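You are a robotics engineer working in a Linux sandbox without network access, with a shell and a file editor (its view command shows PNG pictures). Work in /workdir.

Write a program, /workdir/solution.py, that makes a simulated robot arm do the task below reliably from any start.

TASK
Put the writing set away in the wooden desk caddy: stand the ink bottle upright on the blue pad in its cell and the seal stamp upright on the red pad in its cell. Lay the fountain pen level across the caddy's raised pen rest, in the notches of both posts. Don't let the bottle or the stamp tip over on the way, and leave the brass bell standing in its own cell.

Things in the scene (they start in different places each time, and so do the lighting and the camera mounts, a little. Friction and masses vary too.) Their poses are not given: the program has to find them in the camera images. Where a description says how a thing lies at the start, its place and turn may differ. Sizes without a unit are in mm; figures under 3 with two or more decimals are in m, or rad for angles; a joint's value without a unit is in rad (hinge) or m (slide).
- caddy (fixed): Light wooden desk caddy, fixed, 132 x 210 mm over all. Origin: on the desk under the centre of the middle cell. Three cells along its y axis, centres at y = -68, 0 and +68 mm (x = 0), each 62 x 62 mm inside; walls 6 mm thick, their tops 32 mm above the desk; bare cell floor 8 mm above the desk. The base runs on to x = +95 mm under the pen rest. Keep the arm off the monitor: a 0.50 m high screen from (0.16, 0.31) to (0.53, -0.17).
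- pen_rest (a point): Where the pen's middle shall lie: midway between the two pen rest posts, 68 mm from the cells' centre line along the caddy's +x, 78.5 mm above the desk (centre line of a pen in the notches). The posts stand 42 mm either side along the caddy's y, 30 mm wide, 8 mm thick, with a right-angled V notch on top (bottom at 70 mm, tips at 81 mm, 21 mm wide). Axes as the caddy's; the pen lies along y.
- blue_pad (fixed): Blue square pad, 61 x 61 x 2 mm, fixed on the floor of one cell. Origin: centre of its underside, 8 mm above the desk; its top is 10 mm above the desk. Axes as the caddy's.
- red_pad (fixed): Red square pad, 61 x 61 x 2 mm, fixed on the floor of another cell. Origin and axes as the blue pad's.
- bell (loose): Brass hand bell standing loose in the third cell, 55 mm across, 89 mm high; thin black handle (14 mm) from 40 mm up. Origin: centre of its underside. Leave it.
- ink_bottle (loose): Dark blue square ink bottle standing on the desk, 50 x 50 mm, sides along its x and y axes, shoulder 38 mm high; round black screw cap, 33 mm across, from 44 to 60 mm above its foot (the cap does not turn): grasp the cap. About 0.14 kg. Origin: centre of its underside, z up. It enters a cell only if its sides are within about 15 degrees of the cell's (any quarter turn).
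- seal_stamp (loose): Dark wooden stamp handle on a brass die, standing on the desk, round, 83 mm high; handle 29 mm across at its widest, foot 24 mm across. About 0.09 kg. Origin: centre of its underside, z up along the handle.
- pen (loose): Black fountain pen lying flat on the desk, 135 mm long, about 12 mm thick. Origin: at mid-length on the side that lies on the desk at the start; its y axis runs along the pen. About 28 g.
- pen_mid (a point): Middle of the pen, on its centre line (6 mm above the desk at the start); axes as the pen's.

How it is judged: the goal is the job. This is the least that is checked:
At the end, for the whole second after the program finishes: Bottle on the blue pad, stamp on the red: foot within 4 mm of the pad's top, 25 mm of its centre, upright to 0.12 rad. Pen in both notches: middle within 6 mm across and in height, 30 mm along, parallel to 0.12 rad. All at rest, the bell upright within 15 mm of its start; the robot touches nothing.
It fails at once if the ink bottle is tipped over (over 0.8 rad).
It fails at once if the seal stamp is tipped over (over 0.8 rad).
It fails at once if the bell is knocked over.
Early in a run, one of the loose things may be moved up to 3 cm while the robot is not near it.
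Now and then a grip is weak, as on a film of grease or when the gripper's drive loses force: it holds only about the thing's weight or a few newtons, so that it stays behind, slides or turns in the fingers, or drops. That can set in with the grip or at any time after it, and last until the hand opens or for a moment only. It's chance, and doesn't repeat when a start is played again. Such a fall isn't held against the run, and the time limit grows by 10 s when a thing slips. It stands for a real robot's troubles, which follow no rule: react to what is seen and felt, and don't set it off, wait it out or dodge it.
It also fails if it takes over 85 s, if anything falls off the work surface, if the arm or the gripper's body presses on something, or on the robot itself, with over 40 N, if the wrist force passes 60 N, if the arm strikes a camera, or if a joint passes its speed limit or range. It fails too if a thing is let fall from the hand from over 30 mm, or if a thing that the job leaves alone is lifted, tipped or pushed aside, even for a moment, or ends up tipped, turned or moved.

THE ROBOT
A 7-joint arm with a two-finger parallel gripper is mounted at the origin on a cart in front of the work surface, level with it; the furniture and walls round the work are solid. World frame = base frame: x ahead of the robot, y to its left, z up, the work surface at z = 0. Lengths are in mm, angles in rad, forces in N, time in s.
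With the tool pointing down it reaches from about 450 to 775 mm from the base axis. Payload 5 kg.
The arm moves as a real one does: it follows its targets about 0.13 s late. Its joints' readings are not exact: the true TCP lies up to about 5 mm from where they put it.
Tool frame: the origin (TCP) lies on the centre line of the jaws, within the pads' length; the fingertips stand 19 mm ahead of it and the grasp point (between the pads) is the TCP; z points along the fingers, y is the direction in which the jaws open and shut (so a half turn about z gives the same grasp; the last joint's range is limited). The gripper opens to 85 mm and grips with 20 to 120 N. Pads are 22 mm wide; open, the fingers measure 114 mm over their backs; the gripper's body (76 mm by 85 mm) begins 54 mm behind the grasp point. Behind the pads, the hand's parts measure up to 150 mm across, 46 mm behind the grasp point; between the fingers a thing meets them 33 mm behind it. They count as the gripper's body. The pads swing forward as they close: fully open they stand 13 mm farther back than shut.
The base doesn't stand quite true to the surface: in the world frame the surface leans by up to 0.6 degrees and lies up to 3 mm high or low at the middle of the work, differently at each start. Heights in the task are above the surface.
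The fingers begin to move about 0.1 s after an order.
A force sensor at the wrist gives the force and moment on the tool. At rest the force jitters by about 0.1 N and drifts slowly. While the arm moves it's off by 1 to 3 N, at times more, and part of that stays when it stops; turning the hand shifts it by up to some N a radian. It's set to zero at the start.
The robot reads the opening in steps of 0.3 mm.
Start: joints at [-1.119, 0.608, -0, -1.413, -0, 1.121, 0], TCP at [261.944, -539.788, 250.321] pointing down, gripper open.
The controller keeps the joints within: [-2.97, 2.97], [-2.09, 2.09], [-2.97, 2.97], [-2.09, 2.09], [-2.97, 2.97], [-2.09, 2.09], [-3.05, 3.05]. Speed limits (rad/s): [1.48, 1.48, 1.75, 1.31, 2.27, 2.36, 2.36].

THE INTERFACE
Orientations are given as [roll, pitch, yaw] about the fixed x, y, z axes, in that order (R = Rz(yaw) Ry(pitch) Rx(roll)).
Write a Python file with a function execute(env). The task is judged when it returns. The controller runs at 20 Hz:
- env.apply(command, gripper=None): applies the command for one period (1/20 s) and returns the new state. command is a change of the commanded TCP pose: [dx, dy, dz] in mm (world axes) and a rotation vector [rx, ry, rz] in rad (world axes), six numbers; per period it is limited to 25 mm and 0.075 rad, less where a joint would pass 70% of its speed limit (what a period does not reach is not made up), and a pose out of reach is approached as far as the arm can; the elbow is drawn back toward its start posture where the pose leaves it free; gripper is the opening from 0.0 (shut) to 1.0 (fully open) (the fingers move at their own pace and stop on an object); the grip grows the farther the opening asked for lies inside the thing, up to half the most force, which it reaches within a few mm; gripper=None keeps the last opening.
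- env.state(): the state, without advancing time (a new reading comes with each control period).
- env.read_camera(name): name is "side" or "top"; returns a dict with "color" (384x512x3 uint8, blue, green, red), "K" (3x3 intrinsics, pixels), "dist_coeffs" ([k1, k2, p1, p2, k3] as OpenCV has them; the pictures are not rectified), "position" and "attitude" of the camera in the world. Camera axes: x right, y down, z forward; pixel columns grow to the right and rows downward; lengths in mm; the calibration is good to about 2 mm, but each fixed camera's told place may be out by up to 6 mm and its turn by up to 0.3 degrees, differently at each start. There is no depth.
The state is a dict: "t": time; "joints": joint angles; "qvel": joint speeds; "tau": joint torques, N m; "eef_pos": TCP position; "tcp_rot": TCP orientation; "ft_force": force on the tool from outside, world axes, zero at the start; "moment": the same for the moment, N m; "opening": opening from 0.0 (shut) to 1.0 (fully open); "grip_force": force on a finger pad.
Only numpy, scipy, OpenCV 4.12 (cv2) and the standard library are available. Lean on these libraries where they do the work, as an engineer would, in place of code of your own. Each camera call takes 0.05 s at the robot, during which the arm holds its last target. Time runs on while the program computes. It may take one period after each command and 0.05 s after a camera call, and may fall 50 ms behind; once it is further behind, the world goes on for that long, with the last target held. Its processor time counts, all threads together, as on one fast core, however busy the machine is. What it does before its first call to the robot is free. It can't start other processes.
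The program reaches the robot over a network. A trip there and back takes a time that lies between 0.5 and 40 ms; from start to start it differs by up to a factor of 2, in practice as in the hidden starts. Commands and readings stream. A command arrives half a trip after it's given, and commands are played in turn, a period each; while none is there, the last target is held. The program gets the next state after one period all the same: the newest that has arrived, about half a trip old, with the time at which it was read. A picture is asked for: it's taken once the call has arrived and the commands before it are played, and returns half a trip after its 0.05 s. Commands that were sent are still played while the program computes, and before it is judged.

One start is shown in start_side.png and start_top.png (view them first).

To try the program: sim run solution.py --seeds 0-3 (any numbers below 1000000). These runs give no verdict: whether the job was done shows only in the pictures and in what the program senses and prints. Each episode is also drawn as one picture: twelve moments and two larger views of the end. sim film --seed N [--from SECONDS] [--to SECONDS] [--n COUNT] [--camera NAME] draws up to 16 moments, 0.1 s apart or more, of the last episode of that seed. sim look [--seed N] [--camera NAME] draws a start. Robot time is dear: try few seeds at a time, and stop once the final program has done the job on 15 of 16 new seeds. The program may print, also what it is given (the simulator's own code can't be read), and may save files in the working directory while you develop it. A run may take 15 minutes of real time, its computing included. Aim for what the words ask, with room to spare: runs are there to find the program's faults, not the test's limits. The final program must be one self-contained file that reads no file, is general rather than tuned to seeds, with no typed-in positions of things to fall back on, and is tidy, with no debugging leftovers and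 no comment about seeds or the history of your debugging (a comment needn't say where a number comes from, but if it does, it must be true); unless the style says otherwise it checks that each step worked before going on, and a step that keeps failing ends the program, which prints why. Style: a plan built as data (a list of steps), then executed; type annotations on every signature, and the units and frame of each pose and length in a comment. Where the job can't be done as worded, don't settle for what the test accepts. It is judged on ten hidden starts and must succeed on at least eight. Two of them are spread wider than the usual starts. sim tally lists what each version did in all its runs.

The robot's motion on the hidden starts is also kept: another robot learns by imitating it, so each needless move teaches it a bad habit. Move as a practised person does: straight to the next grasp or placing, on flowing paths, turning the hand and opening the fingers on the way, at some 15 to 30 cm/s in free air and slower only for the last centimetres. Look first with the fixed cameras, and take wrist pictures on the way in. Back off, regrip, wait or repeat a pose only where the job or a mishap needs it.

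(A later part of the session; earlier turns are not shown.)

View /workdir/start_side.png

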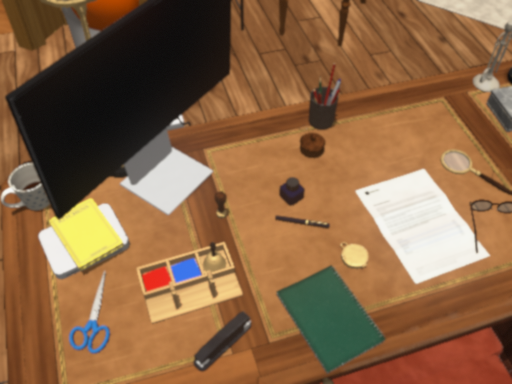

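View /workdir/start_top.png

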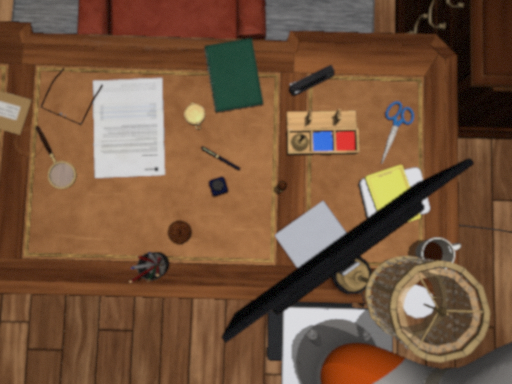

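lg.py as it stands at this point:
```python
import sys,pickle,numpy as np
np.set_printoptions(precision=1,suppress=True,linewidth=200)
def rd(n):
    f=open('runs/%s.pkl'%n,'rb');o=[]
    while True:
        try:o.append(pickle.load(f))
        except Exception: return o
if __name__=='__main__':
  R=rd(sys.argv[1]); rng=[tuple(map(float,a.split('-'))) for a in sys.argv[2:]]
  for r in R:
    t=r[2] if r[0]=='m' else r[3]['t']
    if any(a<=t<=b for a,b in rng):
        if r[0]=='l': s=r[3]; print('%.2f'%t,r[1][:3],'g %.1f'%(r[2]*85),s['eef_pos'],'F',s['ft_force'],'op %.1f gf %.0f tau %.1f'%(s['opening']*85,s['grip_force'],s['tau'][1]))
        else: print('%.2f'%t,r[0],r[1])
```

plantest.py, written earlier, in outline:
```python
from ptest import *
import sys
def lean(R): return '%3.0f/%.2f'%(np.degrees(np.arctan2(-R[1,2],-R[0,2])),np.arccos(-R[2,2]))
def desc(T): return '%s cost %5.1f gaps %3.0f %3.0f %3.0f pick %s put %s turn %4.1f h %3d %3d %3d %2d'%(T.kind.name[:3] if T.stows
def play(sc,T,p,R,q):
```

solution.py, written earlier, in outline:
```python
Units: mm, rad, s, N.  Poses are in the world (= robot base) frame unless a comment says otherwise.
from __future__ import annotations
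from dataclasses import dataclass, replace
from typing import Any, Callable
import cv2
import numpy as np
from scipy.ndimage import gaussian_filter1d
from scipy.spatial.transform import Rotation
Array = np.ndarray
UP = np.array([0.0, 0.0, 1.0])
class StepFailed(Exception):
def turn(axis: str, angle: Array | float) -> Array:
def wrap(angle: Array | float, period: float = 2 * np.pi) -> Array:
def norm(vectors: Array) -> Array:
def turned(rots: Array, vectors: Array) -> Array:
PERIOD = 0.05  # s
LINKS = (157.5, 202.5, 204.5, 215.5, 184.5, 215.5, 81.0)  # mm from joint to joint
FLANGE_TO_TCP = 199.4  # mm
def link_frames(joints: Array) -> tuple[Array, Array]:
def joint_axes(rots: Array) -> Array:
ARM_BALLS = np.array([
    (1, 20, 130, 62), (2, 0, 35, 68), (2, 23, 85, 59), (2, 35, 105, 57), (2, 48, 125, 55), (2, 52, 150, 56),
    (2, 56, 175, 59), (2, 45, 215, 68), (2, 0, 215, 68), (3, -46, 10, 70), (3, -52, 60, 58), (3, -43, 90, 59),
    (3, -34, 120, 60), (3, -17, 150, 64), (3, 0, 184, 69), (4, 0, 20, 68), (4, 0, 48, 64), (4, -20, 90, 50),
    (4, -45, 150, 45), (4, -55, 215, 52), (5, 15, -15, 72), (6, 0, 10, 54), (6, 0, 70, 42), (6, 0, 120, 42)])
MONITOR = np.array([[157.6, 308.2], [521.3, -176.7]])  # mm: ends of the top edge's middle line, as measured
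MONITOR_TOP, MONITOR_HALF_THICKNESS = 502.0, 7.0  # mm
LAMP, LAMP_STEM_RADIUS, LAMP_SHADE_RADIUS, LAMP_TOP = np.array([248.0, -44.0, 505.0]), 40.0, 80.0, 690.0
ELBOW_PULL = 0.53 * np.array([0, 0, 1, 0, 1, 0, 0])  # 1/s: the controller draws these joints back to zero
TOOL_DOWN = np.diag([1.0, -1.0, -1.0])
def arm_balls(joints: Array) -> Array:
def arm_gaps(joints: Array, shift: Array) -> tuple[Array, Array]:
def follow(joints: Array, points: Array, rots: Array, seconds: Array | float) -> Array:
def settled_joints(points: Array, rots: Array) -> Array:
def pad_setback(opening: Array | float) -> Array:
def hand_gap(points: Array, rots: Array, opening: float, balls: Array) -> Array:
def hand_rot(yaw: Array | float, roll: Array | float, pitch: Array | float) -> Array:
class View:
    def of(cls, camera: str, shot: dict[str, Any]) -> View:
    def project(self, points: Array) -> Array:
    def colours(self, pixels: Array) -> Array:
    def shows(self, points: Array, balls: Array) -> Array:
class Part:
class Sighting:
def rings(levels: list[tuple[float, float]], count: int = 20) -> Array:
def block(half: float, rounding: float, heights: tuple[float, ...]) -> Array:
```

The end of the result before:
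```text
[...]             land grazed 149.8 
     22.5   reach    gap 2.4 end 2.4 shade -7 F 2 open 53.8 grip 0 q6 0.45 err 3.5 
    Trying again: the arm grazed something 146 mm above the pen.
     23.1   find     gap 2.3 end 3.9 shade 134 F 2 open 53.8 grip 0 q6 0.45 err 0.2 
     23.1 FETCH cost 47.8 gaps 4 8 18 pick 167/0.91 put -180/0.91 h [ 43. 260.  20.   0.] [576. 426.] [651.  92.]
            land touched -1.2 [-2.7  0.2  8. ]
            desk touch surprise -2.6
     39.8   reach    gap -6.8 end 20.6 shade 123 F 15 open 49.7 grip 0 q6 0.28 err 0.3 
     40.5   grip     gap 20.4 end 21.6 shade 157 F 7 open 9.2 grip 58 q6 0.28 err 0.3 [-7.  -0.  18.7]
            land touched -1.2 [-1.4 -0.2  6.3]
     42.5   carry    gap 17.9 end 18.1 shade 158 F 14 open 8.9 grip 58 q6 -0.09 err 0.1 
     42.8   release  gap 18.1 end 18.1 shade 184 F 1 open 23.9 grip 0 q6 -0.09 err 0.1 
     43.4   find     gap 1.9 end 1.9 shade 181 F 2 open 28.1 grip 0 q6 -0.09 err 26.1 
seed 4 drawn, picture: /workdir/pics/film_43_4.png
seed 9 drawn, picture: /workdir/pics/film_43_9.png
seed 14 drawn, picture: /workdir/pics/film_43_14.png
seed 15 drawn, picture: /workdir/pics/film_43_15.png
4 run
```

```bash
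cd /workdir && cat > an.py <<'EOF'
from lg import *
from solution import *
np.set_printoptions(precision=2,suppress=True,linewidth=200)
def calib(A,tmax):
    R=[r for r in A if r[0]=='c' and r[3]['t']<tmax]
    sc=Scene([View.of(r[1],r[2]) for r in R[:2]])
    for r in R[2:]: sc.calibration.sight_dome(View.of(r[1],r[2]),r[3]['joints'])
    return sc
def which(q,shift):
    c=arm_balls(q)-shift; al=(MONITOR[1]-MONITOR[0])/norm(MONITOR[1]-MONITOR[0]); f=c[:,:2]-MONITOR.mean(0)
    o=np.stack([np.abs(f@al)-303,np.abs(f@[-al[1],al[0]])-7,c[:,2]-502],-1); g=norm(np.maximum(o,0))-ARM_BALLS[:,3]; return g.argmin(),g.min()
if __name__=='__main__':
  A=rd(sys.argv[1]); rng=[tuple(map(float,a.split('-'))) for a in sys.argv[2:]]
  sc=calib(A,rng[0][1]); sh=sc.calibration.monitor_shift(); print('shift',sh,'sd',np.sqrt(np.diag(sc.calibration.spread))[19:])
  for r in A:
    if r[0]=='l' and any(a<=r[3]['t']<=b for a,b in rng):
        s=r[3]; q=s['joints']+sc.calibration.errors[12:19]; R=Rotation.from_euler('xyz',s['tcp_rot']).as_matrix()
        print('%.2f'%s['t'],s['eef_pos'].round(),'lean %3.0f/%.2f'%(np.degrees(np.arctan2(-R[1,2],-R[0,2])),np.arccos(-R[2,2])),q,'ball %d gap %.1f'%which(q,sh),'tau',s['tau'][:4].round(1),'dz %.1f'%r[1][2])
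EOF
export OMP_NUM_THREADS=1; python3 an.py r132989 17.9-19.0 19.9-20.5; python3 an.py r92126 18.9-21; python3 an.py r68960 21.5-22.7
```

```text
shift [ 1.71  1.72 -0.82] sd [1. 0. 0.]
17.93 [604.  53. 195.] lean 115/0.38 [ 0.46  0.68 -0.3  -1.55 -0.24  0.87  1.51] ball 14 gap 33.9 tau [  0.3 -54.1  -5.7  22.1] dz -2.1
17.98 [611.  42. 194.] lean 114/0.38 [ 0.44  0.69 -0.3  -1.53 -0.23  0.88  1.51] ball 14 gap 33.7 tau [  1.1 -53.7  -5.6  21.3] dz -3.7
18.03 [618.  31. 192.] lean 112/0.38 [ 0.42  0.71 -0.3  -1.5  -0.23  0.89  1.51] ball 14 gap 33.3 tau [  1.8 -53.4  -5.4  20.6] dz -5.4
18.08 [624.  21. 189.] lean 111/0.38 [ 0.4   0.73 -0.31 -1.48 -0.22  0.9   1.51] ball 14 gap 32.5 tau [  2.3 -53.6  -5.4  20.2] dz -7.0
18.13 [630.  11. 184.] lean 110/0.38 [ 0.38  0.74 -0.31 -1.46 -0.21  0.9   1.51] ball 14 gap 31.4 tau [  2.3 -54.7  -5.5  20.2] dz -8.3
18.18 [636.   2. 178.] lean 108/0.38 [ 0.36  0.77 -0.31 -1.44 -0.2   0.9   1.52] ball 14 gap 30.2 tau [  2.  -56.6  -5.8  20.6] dz -9.0
18.23 [642.  -7. 171.] lean 107/0.38 [ 0.34  0.79 -0.31 -1.42 -0.2   0.9   1.52] ball 13 gap 27.2 tau [  2.1 -59.4  -6.1  20.8] dz -9.2
18.28 [647. -16. 163.] lean 106/0.38 [ 0.33  0.81 -0.31 -1.4  -0.19  0.9   1.53] ball 13 gap 23.5 tau [  2.8 -62.8  -6.3  20.8] dz -9.1
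18.33 [652. -23. 154.] lean 105/0.38 [ 0.31  0.84 -0.31 -1.38 -0.19  0.9   1.53] ball 13 gap 20.0 tau [  4.  -66.4  -6.4  20.3] dz -8.8
18.38 [657. -30. 145.] lean 104/0.38 [ 0.3   0.86 -0.31 -1.36 -0.18  0.9   1.54] ball 13 gap 17.1 tau [  5.7 -69.9  -6.3  19.5] dz -8.2
18.43 [661. -36. 136.] lean 103/0.38 [ 0.28  0.88 -0.31 -1.35 -0.18  0.89  1.54] ball 13 gap 14.9 tau [  7.1 -73.1  -6.2  18.7] dz -7.4
18.48 [663. -41. 128.] lean 103/0.38 [ 0.27  0.9  -0.31 -1.33 -0.18  0.89  1.55] ball 12 gap 11.2 tau [  7.6 -75.7  -6.5  18.4] dz -6.2
18.53 [666. -45. 120.] lean 102/0.38 [ 0.27  0.92 -0.3  -1.33 -0.18  0.88  1.55] ball 4 gap 6.2 tau [  7.1 -77.3  -6.5  18.7] dz -4.9
18.58 [667. -47. 114.] lean 102/0.38 [ 0.26  0.93 -0.3  -1.32 -0.18  0.88  1.56] ball 4 gap 2.3 tau [  5.9 -81.4  -7.2  19.5] dz -0.5
18.63 [668. -48. 109.] lean 102/0.38 [ 0.26  0.94 -0.3  -1.32 -0.18  0.87  1.56] ball 4 gap -0.4 tau [  4.  -82.6  -7.9  21. ] dz -0.5
18.68 [668. -49. 106.] lean 101/0.38 [ 0.26  0.94 -0.3  -1.31 -0.18  0.87  1.56] ball 4 gap -1.9 tau [  2.2 -77.   -7.9  21. ] dz -0.5
18.73 [668. -49. 105.] lean 101/0.38 [ 0.25  0.95 -0.3  -1.31 -0.18  0.87  1.57] ball 4 gap -2.6 tau [  0.9 -70.4  -8.3  21.2] dz -0.5
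18.78 [669. -49. 104.] lean 102/0.38 [ 0.25  0.95 -0.3  -1.31 -0.18  0.87  1.57] ball 4 gap -2.8 tau [ -0.2 -67.6  -9.4  20.6] dz 4.4
18.83 [668. -49. 104.] lean 101/0.38 [ 0.25  0.95 -0.29 -1.31 -0.18  0.87  1.57] ball 4 gap -2.5 tau [  0.8 -76.1  -8.1  22.1] dz 0.3
18.88 [668. -49. 106.] lean 101/0.38 [ 0.25  0.94 -0.29 -1.31 -0.18  0.87  1.57] ball 4 gap -1.6 tau [  0.1 -67.8  -7.5  20.9] dz 0.7
18.93 [668. -49. 107.] lean 101/0.38 [ 0.25  0.94 -0.29 -1.31 -0.18  0.87  1.57] ball 4 gap -0.9 tau [  0.  -68.1  -7.6  20.9] dz 0.9
18.98 [668. -49. 108.] lean 101/0.38 [ 0.25  0.94 -0.29 -1.31 -0.19  0.87  1.57] ball 4 gap -0.3 tau [  0.1 -68.7  -7.6  21.1] dz 0.7
19.93 [672. -50. 105.] lean 101/0.38 [ 0.23  0.95 -0.27 -1.3  -0.21  0.88  1.58] ball 4 gap -1.0 tau [  0.2 -69.6  -7.1  21.2] dz -0.4
19.98 [672. -50. 105.] lean 101/0.38 [ 0.23  0.95 -0.27 -1.3  -0.21  0.88  1.58] ball 4 gap -1.1 tau [  0.2 -69.6  -7.1  21.2] dz -0.4
20.03 [672. -50. 105.] lean 101/0.38 [ 0.23  0.95 -0.26 -1.3  -0.21  0.88  1.58] ball 4 gap -1.2 tau [  0.2 -69.7  -7.2  21.2] dz -0.4
20.08 [672. -50. 104.] lean 101/0.38 [ 0.23  0.95 -0.26 -1.3  -0.21  0.88  1.58] ball 4 gap -1.3 tau [  0.2 -69.7  -7.1  21.2] dz -0.4
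20.13 [672. -50. 104.] lean 101/0.38 [ 0.23  0.95 -0.26 -1.3  -0.21  0.88  1.59] ball 4 gap -1.4 tau [  0.2 -69.7  -7.1  21.2] dz -0.4
20.18 [672. -50. 103.] lean 101/0.38 [ 0.23  0.95 -0.26 -1.3  -0.21  0.88  1.59] ball 4 gap -1.5 tau [  0.2 -69.7  -7.1  21.2] dz -0.4
20.23 [672. -50. 103.] lean 101/0.38 [ 0.23  0.95 -0.26 -1.3  -0.21  0.87  1.59] ball 4 gap -1.7 tau [  0.2 -69.7  -7.1  21.2] dz -0.4
20.28 [672. -50. 102.] lean 101/0.38 [ 0.23  0.95 -0.26 -1.3  -0.22  0.87  1.59] ball 4 gap -1.8 tau [  0.2 -69.6  -7.1  21.2] dz -0.4
20.33 [672. -50. 102.] lean 102/0.38 [ 0.23  0.95 -0.26 -1.3  -0.22  0.87  1.59] ball 4 gap -1.9 tau [  0.1 -68.9  -7.2  21.2] dz -0.4
20.38 [672. -50. 101.] lean 102/0.38 [ 0.23  0.95 -0.26 -1.3  -0.22  0.87  1.59] ball 4 gap -2.0 tau [ -0.1 -67.7  -7.3  21.2] dz -0.4
20.43 [672. -50. 101.] lean 102/0.38 [ 0.23  0.95 -0.26 -1.3  -0.22  0.87  1.59] ball 4 gap -2.1 tau [ -0.2 -70.8  -7.7  21.3] dz 3.6
20.48 [672. -50. 101.] lean 101/0.38 [ 0.23  0.95 -0.26 -1.3  -0.22  0.87  1.59] ball 4 gap -1.8 tau [  0.2 -74.8  -7.3  22.3] dz 0.3
shift [-1.93  2.45  0.03] sd [1.02 0.   0.  ]
18.96 [562. 129.  89.] lean 101/0.41 [ 0.54  0.86 -0.19 -1.54 -0.34  0.88  2.02] ball 12 gap 25.1 tau [  0.6 -62.9  -5.2  17.8] dz 0.0
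19.01 [562. 129.  89.] lean 101/0.41 [ 0.54  0.86 -0.19 -1.54 -0.34  0.88  2.02] ball 12 gap 25.1 tau [  0.7 -63.2  -5.3  17.8] dz 0.3
19.06 [562. 129.  90.] lean 101/0.41 [ 0.54  0.86 -0.19 -1.54 -0.34  0.88  2.02] ball 12 gap 25.1 tau [  0.5 -64.2  -5.2  17.9] dz 0.8
19.11 [562. 129.  90.] lean 101/0.41 [ 0.54  0.86 -0.19 -1.54 -0.34  0.88  2.02] ball 12 gap 25.2 tau [  0.4 -65.6  -5.2  18. ] dz 1.8
19.16 [562. 129.  91.] lean 101/0.41 [ 0.54  0.86 -0.19 -1.54 -0.34  0.88  2.02] ball 12 gap 25.3 tau [  0.3 -67.4  -5.2  18.2] dz 3.0
19.21 [562. 129.  92.] lean 101/0.41 [ 0.54  0.86 -0.19 -1.54 -0.34  0.88  2.02] ball 12 gap 25.5 tau [  0.2 -68.9  -5.3  18.5] dz 4.5
19.26 [562. 129.  95.] lean 101/0.41 [ 0.54  0.85 -0.19 -1.54 -0.34  0.88  2.01] ball 12 gap 25.9 tau [  0.5 -69.7  -5.3  18.7] dz 5.7
19.31 [562. 129.  99.] lean 101/0.41 [ 0.54  0.84 -0.19 -1.54 -0.34  0.89  2.01] ball 12 gap 26.6 tau [  1.9 -69.2  -5.4  18.7] dz 6.7
19.36 [562. 129. 104.] lean 101/0.41 [ 0.55  0.84 -0.19 -1.54 -0.34  0.9   2.01] ball 12 gap 27.5 tau [  4.8 -67.7  -5.3  18.6] dz 7.2
19.41 [562. 129. 109.] lean 102/0.41 [ 0.55  0.83 -0.19 -1.54 -0.34  0.9   2.  ] ball 12 gap 28.9 tau [  8.9 -65.6  -5.3  18.2] dz 7.5
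19.46 [563. 131. 116.] lean 103/0.42 [ 0.55  0.81 -0.19 -1.54 -0.34  0.91  2.  ] ball 12 gap 30.7 tau [ 13.5 -63.3  -5.2  17.7] dz 7.5
19.51 [564. 133. 123.] lean 104/0.42 [ 0.56  0.8  -0.2  -1.54 -0.35  0.91  2.  ] ball 13 gap 32.0 tau [ 17.1 -60.8  -5.3  17.3] dz 7.2
19.56 [566. 136. 130.] lean 107/0.44 [ 0.58  0.79 -0.21 -1.54 -0.37  0.91  2.01] ball 13 gap 32.9 tau [ 18.5 -58.1  -5.5  16.8] dz 6.7
19.61 [568. 141. 138.] lean 110/0.46 [ 0.6   0.78 -0.22 -1.55 -0.39  0.91  2.01] ball 13 gap 33.9 tau [ 17.2 -55.5  -6.   16.8] dz 5.8
19.66 [571. 147. 144.] lean 113/0.48 [ 0.63  0.77 -0.23 -1.56 -0.42  0.9   2.02] ball 13 gap 34.7 tau [ 13.8 -52.9  -6.6  16.9] dz 4.6
19.71 [574. 154. 150.] lean 117/0.51 [ 0.66  0.77 -0.24 -1.57 -0.45  0.88  2.04] ball 13 gap 35.1 tau [  9.8 -50.7  -7.3  17.1] dz 3.3
19.76 [578. 162. 155.] lean 121/0.55 [ 0.7   0.77 -0.26 -1.57 -0.49  0.86  2.06] ball 13 gap 35.0 tau [  6.1 -49.5  -8.   17.3] dz 2.1
19.81 [582. 170. 159.] lean 125/0.58 [ 0.74  0.77 -0.28 -1.58 -0.53  0.84  2.08] ball 13 gap 34.3 tau [  3.6 -49.3  -8.7  17.6] dz 1.2
19.86 [586. 179. 162.] lean 129/0.62 [ 0.78  0.77 -0.31 -1.6  -0.58  0.81  2.11] ball 13 gap 33.0 tau [  2.4 -49.8  -9.4  17.8] dz 0.7
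19.91 [590. 187. 164.] lean 132/0.66 [ 0.82  0.78 -0.33 -1.61 -0.62  0.78  2.14] ball 13 gap 31.1 tau [  2.  -50.6 -10.2  17.9] dz 0.4
19.96 [594. 196. 165.] lean 135/0.70 [ 0.86  0.79 -0.36 -1.62 -0.67  0.75  2.17] ball 13 gap 28.9 tau [  1.7 -51.1 -10.9  17.9] dz 0.3
20.01 [598. 205. 165.] lean 138/0.74 [ 0.9   0.8  -0.39 -1.63 -0.72  0.73  2.2 ] ball 13 gap 26.3 tau [  1.6 -51.6 -11.7  17.8] dz 0.1
20.06 [603. 213. 166.] lean 141/0.79 [ 0.94  0.82 -0.42 -1.63 -0.77  0.7   2.24] ball 13 gap 23.5 tau [  1.4 -51.3 -12.5  17.6] dz -0.2
20.11 [607. 222. 166.] lean 144/0.83 [ 0.98  0.84 -0.45 -1.64 -0.82  0.67  2.28] ball 13 gap 20.5 tau [  1.2 -50.5 -13.4  17.2] dz -0.6
20.16 [611. 230. 166.] lean 146/0.87 [ 1.02  0.86 -0.49 -1.65 -0.87  0.63  2.32] ball 13 gap 17.6 tau [  0.4 -49.9 -14.   16.8] dz -1.2
20.21 [615. 239. 166.] lean 149/0.91 [ 1.07  0.89 -0.53 -1.66 -0.92  0.6   2.37] ball 13 gap 15.0 tau [ -1.6 -50.1 -14.3  16.5] dz -1.9
20.26 [618. 247. 165.] lean 151/0.95 [ 1.11  0.91 -0.57 -1.67 -0.97  0.57  2.41] ball 12 gap 11.9 tau [ -4.6 -51.7 -14.1  16.1] dz -2.8
20.31 [622. 255. 163.] lean 153/0.98 [ 1.14  0.95 -0.61 -1.67 -1.02  0.54  2.47] ball 12 gap 7.5 tau [ -8.6 -55.  -13.3  15.7] dz -3.8
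20.36 [625. 262. 160.] lean 155/1.01 [ 1.18  0.98 -0.64 -1.67 -1.06  0.51  2.52] ball 12 gap 3.9 tau [-12.5 -59.5 -12.4  15.1] dz -4.9
20.41 [628. 268. 157.] lean 156/1.04 [ 1.21  1.01 -0.68 -1.68 -1.1   0.49  2.56] ball 11 gap -0.4 tau [-15.2 -63.8 -11.8  14.1] dz -5.9
20.46 [629. 273. 153.] lean 158/1.06 [ 1.23  1.04 -0.7  -1.68 -1.13  0.47  2.6 ] ball 11 gap -5.3 tau [-15.5 -66.8 -11.9  13.8] dz -6.7
20.51 [631. 276. 148.] lean 158/1.08 [ 1.25  1.07 -0.72 -1.68 -1.15  0.45  2.64] ball 11 gap -8.5 tau [-13.7 -78.1 -13.5  11.9] dz -0.5
shift [ 0.16 -2.64 -2.58] sd [0.99 0.   0.  ]
21.52 [578. 264. 190.] lean 151/0.70 [ 0.96  0.71 -0.36 -1.67 -0.72  0.66  2.04] ball 14 gap 23.8 tau [ -1.  -54.6  -8.5  19.6] dz 1.8
21.57 [577. 277. 192.] lean 153/0.71 [ 0.98  0.72 -0.37 -1.67 -0.74  0.65  2.05] ball 14 gap 22.8 tau [ -1.  -54.3  -8.7  19.5] dz 1.5
21.62 [577. 291. 194.] lean 155/0.73 [ 1.01  0.72 -0.38 -1.67 -0.76  0.63  2.06] ball 14 gap 21.7 tau [ -0.8 -53.9  -8.9  19.5] dz 1.1
21.68 [577. 304. 195.] lean 157/0.75 [ 1.03  0.73 -0.39 -1.66 -0.79  0.62  2.07] ball 14 gap 20.6 tau [ -0.7 -53.8  -9.2  19.4] dz 0.8
21.73 [577. 318. 196.] lean 159/0.76 [ 1.05  0.74 -0.39 -1.66 -0.81  0.61  2.07] ball 14 gap 19.3 tau [ -0.7 -54.   -9.4  19.4] dz 0.5
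21.77 [577. 331. 197.] lean 161/0.78 [ 1.08  0.74 -0.4  -1.65 -0.83  0.59  2.08] ball 14 gap 18.1 tau [ -1.  -54.9  -9.7  19.4] dz 0.1
21.82 [576. 344. 198.] lean 163/0.80 [ 1.1   0.75 -0.41 -1.65 -0.86  0.58  2.09] ball 14 gap 16.8 tau [ -2.  -54.7 -10.   19.1] dz -0.5
21.88 [576. 357. 198.] lean 165/0.81 [ 1.12  0.76 -0.43 -1.64 -0.88  0.56  2.1 ] ball 14 gap 15.5 tau [ -3.5 -55.3 -10.4  18.6] dz -1.4
21.93 [576. 370. 198.] lean 167/0.83 [ 1.14  0.78 -0.44 -1.64 -0.9   0.55  2.11] ball 14 gap 14.3 tau [ -5.2 -55.6 -10.8  17.9] dz -2.6
21.98 [576. 381. 197.] lean 169/0.84 [ 1.16  0.79 -0.45 -1.63 -0.92  0.53  2.12] ball 14 gap 13.3 tau [ -6.7 -55.9 -11.1  17.1] dz -4.0
22.02 [575. 390. 195.] lean 170/0.85 [ 1.18  0.8  -0.46 -1.63 -0.94  0.52  2.13] ball 14 gap 12.4 tau [ -7.6 -56.1 -11.4  16.4] dz -5.4
22.07 [575. 398. 191.] lean 171/0.86 [ 1.19  0.82 -0.47 -1.62 -0.95  0.5   2.14] ball 14 gap 11.8 tau [ -7.5 -56.6 -11.5  16.1] dz -6.4
22.12 [575. 403. 187.] lean 172/0.87 [ 1.2   0.83 -0.48 -1.62 -0.96  0.49  2.15] ball 13 gap 10.0 tau [ -7.9 -64.9 -11.   16.2] dz -2.0
22.18 [575. 406. 182.] lean 172/0.87 [ 1.21  0.84 -0.49 -1.62 -0.97  0.48  2.17] ball 13 gap 8.3 tau [ -7.9 -71.5 -11.2  17.8] dz -1.7
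22.23 [575. 408. 179.] lean 173/0.87 [ 1.22  0.85 -0.49 -1.62 -0.98  0.47  2.17] ball 13 gap 7.2 tau [ -5.3 -67.8 -11.1  18. ] dz -1.5
22.27 [575. 408. 176.] lean 173/0.87 [ 1.22  0.86 -0.5  -1.62 -0.98  0.46  2.18] ball 13 gap 6.5 tau [ -2.9 -65.3 -11.5  17.8] dz -1.3
22.32 [575. 409. 174.] lean 173/0.87 [ 1.22  0.86 -0.5  -1.62 -0.98  0.46  2.18] ball 13 gap 6.0 tau [ -1.6 -63.4 -11.7  17.6] dz -1.2
22.38 [575. 409. 173.] lean 173/0.87 [ 1.23  0.87 -0.51 -1.62 -0.98  0.46  2.18] ball 13 gap 5.6 tau [ -0.9 -62.4 -11.9  17.5] dz -1.0
22.43 [575. 409. 172.] lean 173/0.87 [ 1.23  0.87 -0.51 -1.62 -0.97  0.45  2.19] ball 13 gap 5.3 tau [ -0.6 -62.  -12.   17.4] dz -0.9
22.48 [575. 409. 170.] lean 173/0.87 [ 1.23  0.88 -0.51 -1.62 -0.97  0.45  2.19] ball 13 gap 5.0 tau [ -0.4 -61.8 -12.1  17.4] dz -0.8
22.52 [575. 409. 169.] lean 173/0.87 [ 1.23  0.88 -0.52 -1.62 -0.97  0.45  2.19] ball 13 gap 4.8 tau [ -2.2 -70.1 -11.3  17.5] dz 4.9
22.57 [575. 409. 170.] lean 173/0.87 [ 1.23  0.88 -0.52 -1.62 -0.97  0.45  2.19] ball 13 gap 4.7 tau [ -1.8 -69.7 -12.7  18.3] dz 1.1
22.62 [575. 409. 171.] lean 173/0.87 [ 1.23  0.87 -0.52 -1.62 -0.97  0.45  2.18] ball 13 gap 4.8 tau [ -0.3 -63.  -12.3  16.8] dz 2.9
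22.68 [575. 409. 173.] lean 173/0.87 [ 1.23  0.87 -0.52 -1.62 -0.96  0.45  2.17] ball 13 gap 5.0 tau [ -0.7 -65.6 -12.3  17. ] dz 3.9
```

```bash
cd /workdir && cat > x9.py <<'EOF'
from an import *
import solution as S, time
from plantest import desc
A=rd('r132989'); sc=calib(A,17)
q0=np.array([0.7,0.5,0,-1.6,0,1.0,0.]); p=np.array([450,380,250.]); R=hand_rot(0.7,0,0); q=settled_joints(p[None],R[None])[0]
for pos in ((514,191),(450,380),(400,330),(520,400)):
  for yaw in (0,.5,1.0):
    sc.stowed[BOTTLE.name]=(np.array([*pos,0.]),yaw)
    T=Chooser(sc,bottle_menu(sc),p,R,q,False).best(); print(pos,yaw,desc(T))
# settled optimum, with swivel forced
home=sc.lifted(sc.home(BOTTLE)[0])+52*UP; sh=sc.calibration.monitor_shift()
side,pit=[a.ravel() for a in np.meshgrid(np.arange(0,6.28,.05),np.arange(0,1.2,.02))]
Rs=hand_rot(side,0,pit)
for d in ([0,0,0],[0,0,10],[-10,0,0],[0,10,0]):
  P=home+d-Rs[:,:,2]*12
  J=settled_joints(P,Rs); g=arm_gaps(J,sh)[0]; i=g.argmax(); print(d,'%.1f'%g[i],side[i],pit[i],J[i],which(J[i],sh))
P=home-Rs[:,:,2]*12; J=settled_joints(P,Rs)
for k in range(8):
  J=J+[0,0,.1,0,0,0,0]
  for _ in range(3): J=follow(J,P,Rs,0.)
  g=arm_gaps(J,sh)[0]; i=g.argmax(); print('%.1f'%g[i],side[i],pit[i],J[i],which(J[i],sh))
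EOF
OMP_NUM_THREADS=1 python3 x9.py
```

```text
(514, 191) 0 ink cost  35.2 gaps  13  11  -1 pick 101/0.53 put 119/0.53 turn  0.3 h  15   0  40 19
(514, 191) 0.5 ink cost  36.1 gaps  13  11  -1 pick 124/0.43 put 113/0.43 turn -0.2 h  15  56  16 19
(514, 191) 1.0 ink cost  85.8 gaps   6  -2  -4 pick 142/0.35 put 102/0.35 turn -0.7 h  15  72  15 19
(450, 380) 0 ink cost  75.4 gaps   4  -0  -4 pick 174/0.36 put 102/0.36 turn -1.3 h  15  58 106 19
(450, 380) 0.5 ink cost  34.0 gaps  15  10  -1 pick 128/0.46 put 117/0.46 turn -0.2 h  15  21  15 19
(450, 380) 1.0 ink cost  38.8 gaps   8  11  -1 pick 151/0.44 put 111/0.44 turn -0.7 h  15   0  15 19
(400, 330) 0 ink cost  35.2 gaps  12  11  -1 pick 100/0.48 put 117/0.48 turn  0.3 h  22  19  17 19
(400, 330) 0.5 ink cost  43.5 gaps   6   9  -2 pick 119/0.43 put 108/0.43 turn -0.2 h  41   0  29 19
(400, 330) 1.0 ink cost  44.3 gaps   4   6  -1 pick -24/0.57 put 116/0.57 turn  2.4 h  36   1  32 19
(520, 400) 0 ink cost  35.0 gaps  11  16  -1 pick -171/0.46 put 117/0.46 turn -1.3 h  45   4  40 19
(520, 400) 0.5 ink cost  37.2 gaps  10  15  -1 pick -142/0.40 put 117/0.40 turn -1.8 h  15  12  41 19
(520, 400) 1.0 ink cost  33.4 gaps  19  23  -1 pick 159/0.49 put 120/0.49 turn -0.7 h  15   0  15 19
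[0, 0, 0] 81.2 5.75 1.18 [-0.66  1.57 -0.13 -0.31 -0.14  2.29  0.19] (np.int64(7), np.float64(85.5979984563285))
[0, 0, 10] 78.4 5.800000000000001 1.18 [-0.64  1.57 -0.15 -0.31 -0.16  2.32  0.15] (np.int64(7), np.float64(78.59761115255219))
[-10, 0, 0] 72.9 5.2 1.16 [-0.79  1.38  0.13 -0.39  0.13  1.86  0.49] (np.int64(7), np.float64(138.85256255656446))
[0, 10, 0] 77.4 5.75 1.18 [-0.65  1.56 -0.12 -0.31 -0.13  2.29  0.21] (np.int64(7), np.float64(81.82188133502149))
92.2 5.4 1.18 [-0.7   1.6   0.   -0.39 -0.02  2.23  0.44] (np.int64(7), np.float64(99.49181339261574))
140.3 0.55 1.16 [-0.75  1.94 -0.97 -0.02 -2.13  3.61 -2.5 ] (np.int64(7), np.float64(145.469909735505))
180.0 0.4 1.1 [-0.87  2.33 -0.39  0.38 -1.65  3.25 -1.93] (np.int64(7), np.float64(179.99772394510873))
81.7 5.4 1.18 [-0.65  1.66  0.04 -0.22  0.08  2.39  0.6 ] (np.int64(7), np.float64(81.69668089493109))
173.3 0.35000000000000003 1.08 [-0.86  2.31 -0.15  0.38 -1.6   3.25 -1.84] (np.int64(7), np.float64(173.29390783561055))
98.2 5.300000000000001 1.18 [-0.69  1.65  0.07 -0.3   0.02  2.24  0.57] (np.int64(7), np.float64(98.20842111815458))
156.0 0.30000000000000004 1.06 [-0.81  2.28  0.08  0.31 -1.56  3.24 -1.75] (np.int64(7), np.float64(156.02506165651275))
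85.2 5.300000000000001 1.12 [-0.72  1.55  0.06 -0.31 -0.07  2.14  0.48] (np.int64(7), np.float64(106.1683646013073))
```

```bash
cd /workdir && cat > x9b.py <<'EOF'
from an import *
A=rd('r132989'); sc=calib(A,17)
home=sc.lifted(sc.home(BOTTLE)[0])+52*UP; sh=sc.calibration.monitor_shift(); print(home,sh)
side,pit=[a.ravel() for a in np.meshgrid(np.arange(1.0,3.6,.025),np.arange(0,1.2,.01))]
Rs=hand_rot(side,0,pit)
for d in ([0,0,0],[0,0,10],[-10,0,0],[0,10,0]):
  P=home+d-Rs[:,:,2]*12
  J=settled_joints(P,Rs); g=arm_gaps(J,sh)[0]; i=g.argmax(); print(d,'%.1f'%g[i],'%.2f %.2f'%(side[i],pit[i]),J[i],which(J[i],sh))
P=home-Rs[:,:,2]*12; J=settled_joints(P,Rs); g=arm_gaps(J,sh)[0]
G=g.reshape(120,-1); print([ (round(p,1),round(G[int(p*100)].max()),round(np.degrees(1+.025*G[int(p*100)].argmax()))) for p in np.arange(0,1.15,.1)])
for k in range(6):
  J=J+[0,0,.1,0,0,0,0]
  for _ in range(3): J=follow(J,P,Rs,0.)
  g=arm_gaps(J,sh)[0]; i=g.argmax(); print('%.1f'%g[i],'%.2f %.2f'%(side[i],pit[i]),J[i],which(J[i],sh))
EOF
OMP_NUM_THREADS=1 python3 x9b.py | sed 's/np.float64//g;s/np.int64//g'
```

```text
[668.6  -51.52  60.46] [ 1.71  1.72 -0.82]
[0, 0, 0] -7.2 2.10 0.45 [ 0.31  0.95 -0.34 -1.47 -0.26  0.59 -1.76] ((12), (-7.159745113669928))
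[0, 0, 10] -4.2 2.02 0.45 [ 0.31  0.94 -0.33 -1.44 -0.27  0.66 -1.69] ((4), (-4.163211451994009))
[-10, 0, 0] -6.1 2.05 0.46 [ 0.33  0.94 -0.35 -1.49 -0.27  0.6  -1.69] ((4), (-6.081006046192954))
[0, 10, 0] -5.8 2.07 0.43 [ 0.31  0.95 -0.31 -1.45 -0.25  0.62 -1.74] ((4), (-5.7733127801244635))
[((0.0), -49, 60), ((0.1), -40, 119), ((0.2), -28, 117), ((0.3), -15, 103), ((0.4), -8, 112), ((0.5), -8, 127), ((0.6), -14, 140), ((0.7), -19, 146), ((0.8), -22, 142), ((0.9), -19, 140), ((1.0), -26, 142), ((1.1), -32, 146)]
-6.8 2.10 0.47 [ 0.32  0.95 -0.33 -1.48 -0.3   0.58 -1.71] ((12), (-6.785876266070474))
-6.6 2.05 0.47 [ 0.3   0.95 -0.3  -1.46 -0.34  0.62 -1.64] ((12), (-6.5979865583146236))
-6.4 2.02 0.48 [ 0.3   0.96 -0.28 -1.45 -0.38  0.64 -1.58] ((12), (-6.419388285473076))
-6.3 2.00 0.49 [ 0.29  0.96 -0.26 -1.44 -0.43  0.66 -1.53] ((12), (-6.326347175901503))
-6.1 2.00 0.51 [ 0.29  0.96 -0.25 -1.44 -0.47  0.67 -1.48] ((4), (-6.0700652966907))
-6.2 2.02 0.53 [ 0.3   0.96 -0.25 -1.46 -0.51  0.64 -1.46] ((12), (-6.177002644713276))
```

```bash
cd /workdir && cat > x14.py <<'EOF'
from an import *
from plantest import desc
import sys
A=rd(sys.argv[1]); t0=float(sys.argv[2]); sc=calib(A,t0)
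R=[r for r in A if r[0]=='c' and r[3]['t']<t0]
sc.track(PEN,[View.of(r[1],r[2]) for r in R[2:4]],NO_BALLS)
for K in (BOTTLE,STAMP): sc.stowed[K.name]=sc.home(K)
s=[r[3] for r in A if r[0]=='l' and r[3]['t']<t0][-1]
p,Rr,q=s['eef_pos'],Rotation.from_euler('xyz',s['tcp_rot']).as_matrix(),s['joints']; sh=sc.calibration.monitor_shift()
print(sc.pose(PEN))
for l in ((-.1,.6),(.7,1.1)):
  T=Chooser(sc,fetch_menu(sc,l),p,Rr,q,False).best(); print(desc(T),T.pick_offset,T.opening)
  pick=sc.lifted(sc.pose(PEN)[0])+T.pick_offset-T.pick_rot@T.held
  ro=reach_routes(p[None],Rr[None],pick[None],T.pick_rot[None],sc.balls(),T.opening,T.heights[:1],T.heights[1:2])
  tr=try_out(ro,q[None],sh,CLUTTER,40); print(ro.nodes[0],tr.seconds,tr.joints,tr.way_gap,tr.end_gap)
  class E:
    def state(_): return s
  rb=Robot(E()); track,rots=rb.timed(ro); J=q[None]
  for i,(a,b) in enumerate(zip(track,rots)):
    J=follow(follow(J,a[None,:3],b[None],.05),a[None,:3],b[None],0.)
    if i%3==0 and a[3]>.5: print(a.round(2),J[0],'%d %.1f'%which(J[0],sh))
EOF
OMP_NUM_THREADS=1 python3 x14.py r92126 18.2;  OMP_NUM_THREADS=1 python3 an.py r68960 23-43.6 | awk 'NR%14==0'
```

```text
(array([650.83, 263.23,   0.  ]), np.float64(0.2680587235135244))
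FET cost  31.4 gaps   7   2   7 pick -162/0.42 put 158/0.42 turn -0.7 h  15  21  15  0 [-2.94 10.72  6.  ] 58.6
[[561.92 128.84  89.5 ]
 [561.92 128.84 131.58]
 [583.06 163.75 146.76]
 [625.34 233.59 146.76]
 [646.47 268.5   73.13]
 [646.47 268.5   27.3 ]
 [646.47 268.5   25.3 ]] [[0.28 0.2  0.41 0.31 0.31 0.13]] [[ 0.39  0.96  0.03 -1.53 -0.27  0.24  1.09]] [15.32] [1.78]
[605.19 200.32 146.72   0.51] [ 0.49  0.72 -0.07 -1.58 -0.39  0.67  1.63] 13 32.7
[619.93 224.66 141.78   0.69] [ 0.44  0.73 -0.   -1.58 -0.39  0.57  1.48] 13 29.1
[632.2  244.93 120.4    0.83] [ 0.39  0.77  0.06 -1.57 -0.39  0.46  1.35] 13 22.0
[641.43 260.17  88.09   0.94] [ 0.35  0.84  0.1  -1.56 -0.4   0.37  1.25] 12 12.2
[645.86 267.5   59.95   0.99] [ 0.34  0.9   0.1  -1.54 -0.4   0.3   1.2 ] 11 4.9
[646.47 268.5   38.86   1.  ] [ 0.35  0.94  0.09 -1.54 -0.39  0.27  1.19] 11 2.1
[646.47 268.5   27.69   1.  ] [ 0.36  0.96  0.07 -1.53 -0.37  0.25  1.18] 10 2.4
[646.47 268.5   25.4    1.  ] [ 0.37  0.96  0.06 -1.53 -0.35  0.24  1.17] 10 2.2
FET cost  19.5 gaps   5  13  19 pick 159/1.11 put 169/1.11 turn  0.2 h  24  92  47  0 [-1.86  6.77  6.  ] 56.860548777974245
[[561.92 128.84  89.5 ]
 [561.92 128.84 131.58]
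 [580.03 165.13 156.35]
 [616.25 237.71 156.35]
 [634.35 273.99 143.47]
 [634.35 273.99  23.45]
 [634.35 273.99  21.45]] [[0.28 0.22 0.44 0.23 0.8  0.13]] [[ 1.36  1.5  -0.91 -1.57 -0.85  0.26  2.65]] [7.16] [12.11]
[608.85 222.89 155.81   0.65] [ 1.02  0.88 -0.5  -1.65 -0.83  0.63  2.28] 13 19.0
[620.79 246.82 152.     0.81] [ 1.15  0.97 -0.63 -1.67 -0.97  0.53  2.41] 12 7.1
[630.24 265.74 141.91   0.94] [ 1.26  1.09 -0.76 -1.68 -1.08  0.43  2.56] 11 -9.8
[634.01 273.32 124.05   1.  ] [ 1.31  1.19 -0.82 -1.67 -1.11  0.37  2.64] 10 -16.9
[634.35 273.99 101.97   1.  ] [ 1.32  1.26 -0.84 -1.65 -1.09  0.34  2.68] 10 -7.6
[634.35 273.99  79.47   1.  ] [ 1.33  1.32 -0.86 -1.63 -1.06  0.32  2.7 ] 9 0.5
[634.35 273.99  56.97   1.  ] [ 1.34  1.38 -0.87 -1.61 -1.02  0.31  2.72] 9 8.2
[634.35 273.99  36.3    1.  ] [ 1.34  1.44 -0.87 -1.59 -0.99  0.3   2.72] 10 14.0
[634.35 273.99  24.3    1.  ] [ 1.35  1.47 -0.88 -1.57 -0.96  0.29  2.72] 10 17.0
[634.35 273.99  21.58   1.  ] [ 1.35  1.48 -0.89 -1.57 -0.93  0.28  2.7 ] 10 18.4
[634.35 273.99  21.45   1.  ] [ 1.36  1.49 -0.9  -1.57 -0.9   0.27  2.68] 10 19.3
24.48 [577. 401. 228.] lean 171/0.88 [ 1.23  0.77 -0.52 -1.62 -0.89  0.52  2.06] ball 14 gap 12.6 tau [ -1.2 -63.5 -11.8  21.8] dz 13.2
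25.18 [588. 386. 254.] lean 167/0.91 [ 1.23  0.76 -0.54 -1.58 -0.84  0.61  2.06] ball 14 gap 21.7 tau [ -0.3 -59.2 -11.4  20.5] dz -6.2
25.88 [588. 385. 197.] lean 167/0.91 [ 1.25  0.87 -0.58 -1.59 -0.85  0.52  2.17] ball 13 gap 9.4 tau [ -0.3 -61.2 -13.4  17.8] dz -1.3
26.58 [588. 385. 183.] lean 167/0.91 [ 1.27  0.9  -0.6  -1.59 -0.84  0.5   2.19] ball 13 gap 6.6 tau [ -0.2 -60.9 -14.1  17. ] dz -0.6
27.28 [588. 385. 175.] lean 167/0.91 [ 1.28  0.92 -0.62 -1.59 -0.83  0.48  2.19] ball 13 gap 5.8 tau [ -0.2 -60.9 -14.6  16.6] dz -0.5
27.98 [588. 385. 169.] lean 167/0.91 [ 1.29  0.94 -0.63 -1.59 -0.81  0.47  2.19] ball 13 gap 5.6 tau [ -0.2 -61.1 -15.   16.2] dz -0.5
28.68 [588. 385. 163.] lean 167/0.91 [ 1.29  0.96 -0.64 -1.59 -0.8   0.46  2.19] ball 12 gap 3.7 tau [ -0.2 -61.3 -15.4  15.8] dz -0.5
29.38 [588. 385. 156.] lean 167/0.91 [ 1.3   0.98 -0.66 -1.59 -0.78  0.44  2.19] ball 12 gap 1.8 tau [ -0.2 -61.4 -15.9  15.4] dz -0.5
30.08 [588. 385. 150.] lean 167/0.91 [ 1.31  0.99 -0.67 -1.59 -0.76  0.43  2.19] ball 12 gap 0.7 tau [ -0.2 -61.6 -16.2  15. ] dz -0.5
30.78 [588. 385. 144.] lean 167/0.91 [ 1.32  1.01 -0.68 -1.59 -0.75  0.42  2.19] ball 12 gap 0.2 tau [ -0.2 -61.7 -16.6  14.6] dz -0.5
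31.48 [588. 385. 137.] lean 167/0.91 [ 1.32  1.03 -0.69 -1.59 -0.73  0.41  2.19] ball 11 gap -1.2 tau [ -0.2 -61.9 -17.   14.2] dz -0.5
32.18 [588. 385. 131.] lean 167/0.91 [ 1.33  1.05 -0.7  -1.58 -0.72  0.4   2.19] ball 11 gap -2.8 tau [ -0.2 -62.1 -17.4  13.8] dz -0.5
32.88 [588. 385. 125.] lean 167/0.91 [ 1.34  1.06 -0.71 -1.58 -0.7   0.39  2.19] ball 11 gap -3.7 tau [ -0.2 -62.2 -17.7  13.4] dz -0.5
33.58 [588. 385. 118.] lean 167/0.91 [ 1.34  1.08 -0.72 -1.58 -0.68  0.38  2.19] ball 11 gap -3.8 tau [ -0.2 -62.4 -18.1  13. ] dz -0.5
34.28 [588. 385. 112.] lean 167/0.91 [ 1.35  1.1  -0.73 -1.58 -0.67  0.37  2.19] ball 11 gap -3.2 tau [ -0.2 -62.5 -18.4  12.6] dz -0.5
34.98 [588. 385. 106.] lean 167/0.91 [ 1.35  1.12 -0.74 -1.57 -0.65  0.36  2.18] ball 11 gap -1.8 tau [ -0.1 -62.6 -18.7  12.2] dz -0.5
35.68 [588. 385. 100.] lean 167/0.91 [ 1.36  1.13 -0.75 -1.57 -0.63  0.35  2.18] ball 10 gap 0.1 tau [ -0.2 -62.8 -19.   11.8] dz -0.5
36.38 [588. 385.  93.] lean 167/0.91 [ 1.36  1.15 -0.76 -1.57 -0.62  0.34  2.18] ball 10 gap 0.3 tau [ -0.2 -62.9 -19.3  11.4] dz -0.5
37.08 [588. 385.  87.] lean 167/0.91 [ 1.36  1.17 -0.76 -1.56 -0.6   0.33  2.18] ball 10 gap 1.1 tau [ -0.2 -63.  -19.5  11. ] dz -0.5
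37.78 [588. 385.  81.] lean 167/0.91 [ 1.37  1.19 -0.77 -1.56 -0.59  0.32  2.18] ball 10 gap 2.7 tau [ -0.2 -63.2 -19.7  10.7] dz -0.5
38.48 [588. 385.  73.] lean 167/0.91 [ 1.37  1.21 -0.77 -1.55 -0.57  0.32  2.18] ball 10 gap 5.2 tau [ -0.1 -61.9 -19.9  10.3] dz -1.6
39.18 [588. 385.  29.] lean 167/0.91 [ 1.38  1.31 -0.78 -1.52 -0.54  0.28  2.22] ball 9 gap 18.4 tau [ -0.2 -68.8 -21.4   7.8] dz -0.8
39.88 [588. 385.  22.] lean 167/0.91 [ 1.38  1.33 -0.79 -1.51 -0.52  0.28  2.22] ball 9 gap 21.0 tau [ -0.2 -64.4 -20.8   7.8] dz 0.5
40.70 [588. 385.  20.] lean 167/0.91 [ 1.38  1.33 -0.79 -1.51 -0.51  0.28  2.21] ball 9 gap 22.2 tau [ -0.4 -63.5 -19.2   7. ] dz 0.8
41.40 [528. 381.  42.] lean 177/0.91 [ 1.59  1.33 -0.93 -1.77 -0.5  -0.    2.21] ball 15 gap 21.8 tau [-11.8 -56.4 -20.    9.5] dz -3.5
42.10 [511. 379.  22.] lean -180/0.91 [ 1.64  1.39 -0.95 -1.82 -0.34 -0.09  2.09] ball 16 gap 18.7 tau [ -0.1 -55.8 -23.6   0.8] dz -0.4
42.92 [511. 379.  21.] lean -180/0.91 [ 1.63  1.39 -0.94 -1.82 -0.23 -0.09  1.98] ball 16 gap 18.4 tau [ -0.  -61.2 -24.2  -0.6] dz 3.0
```

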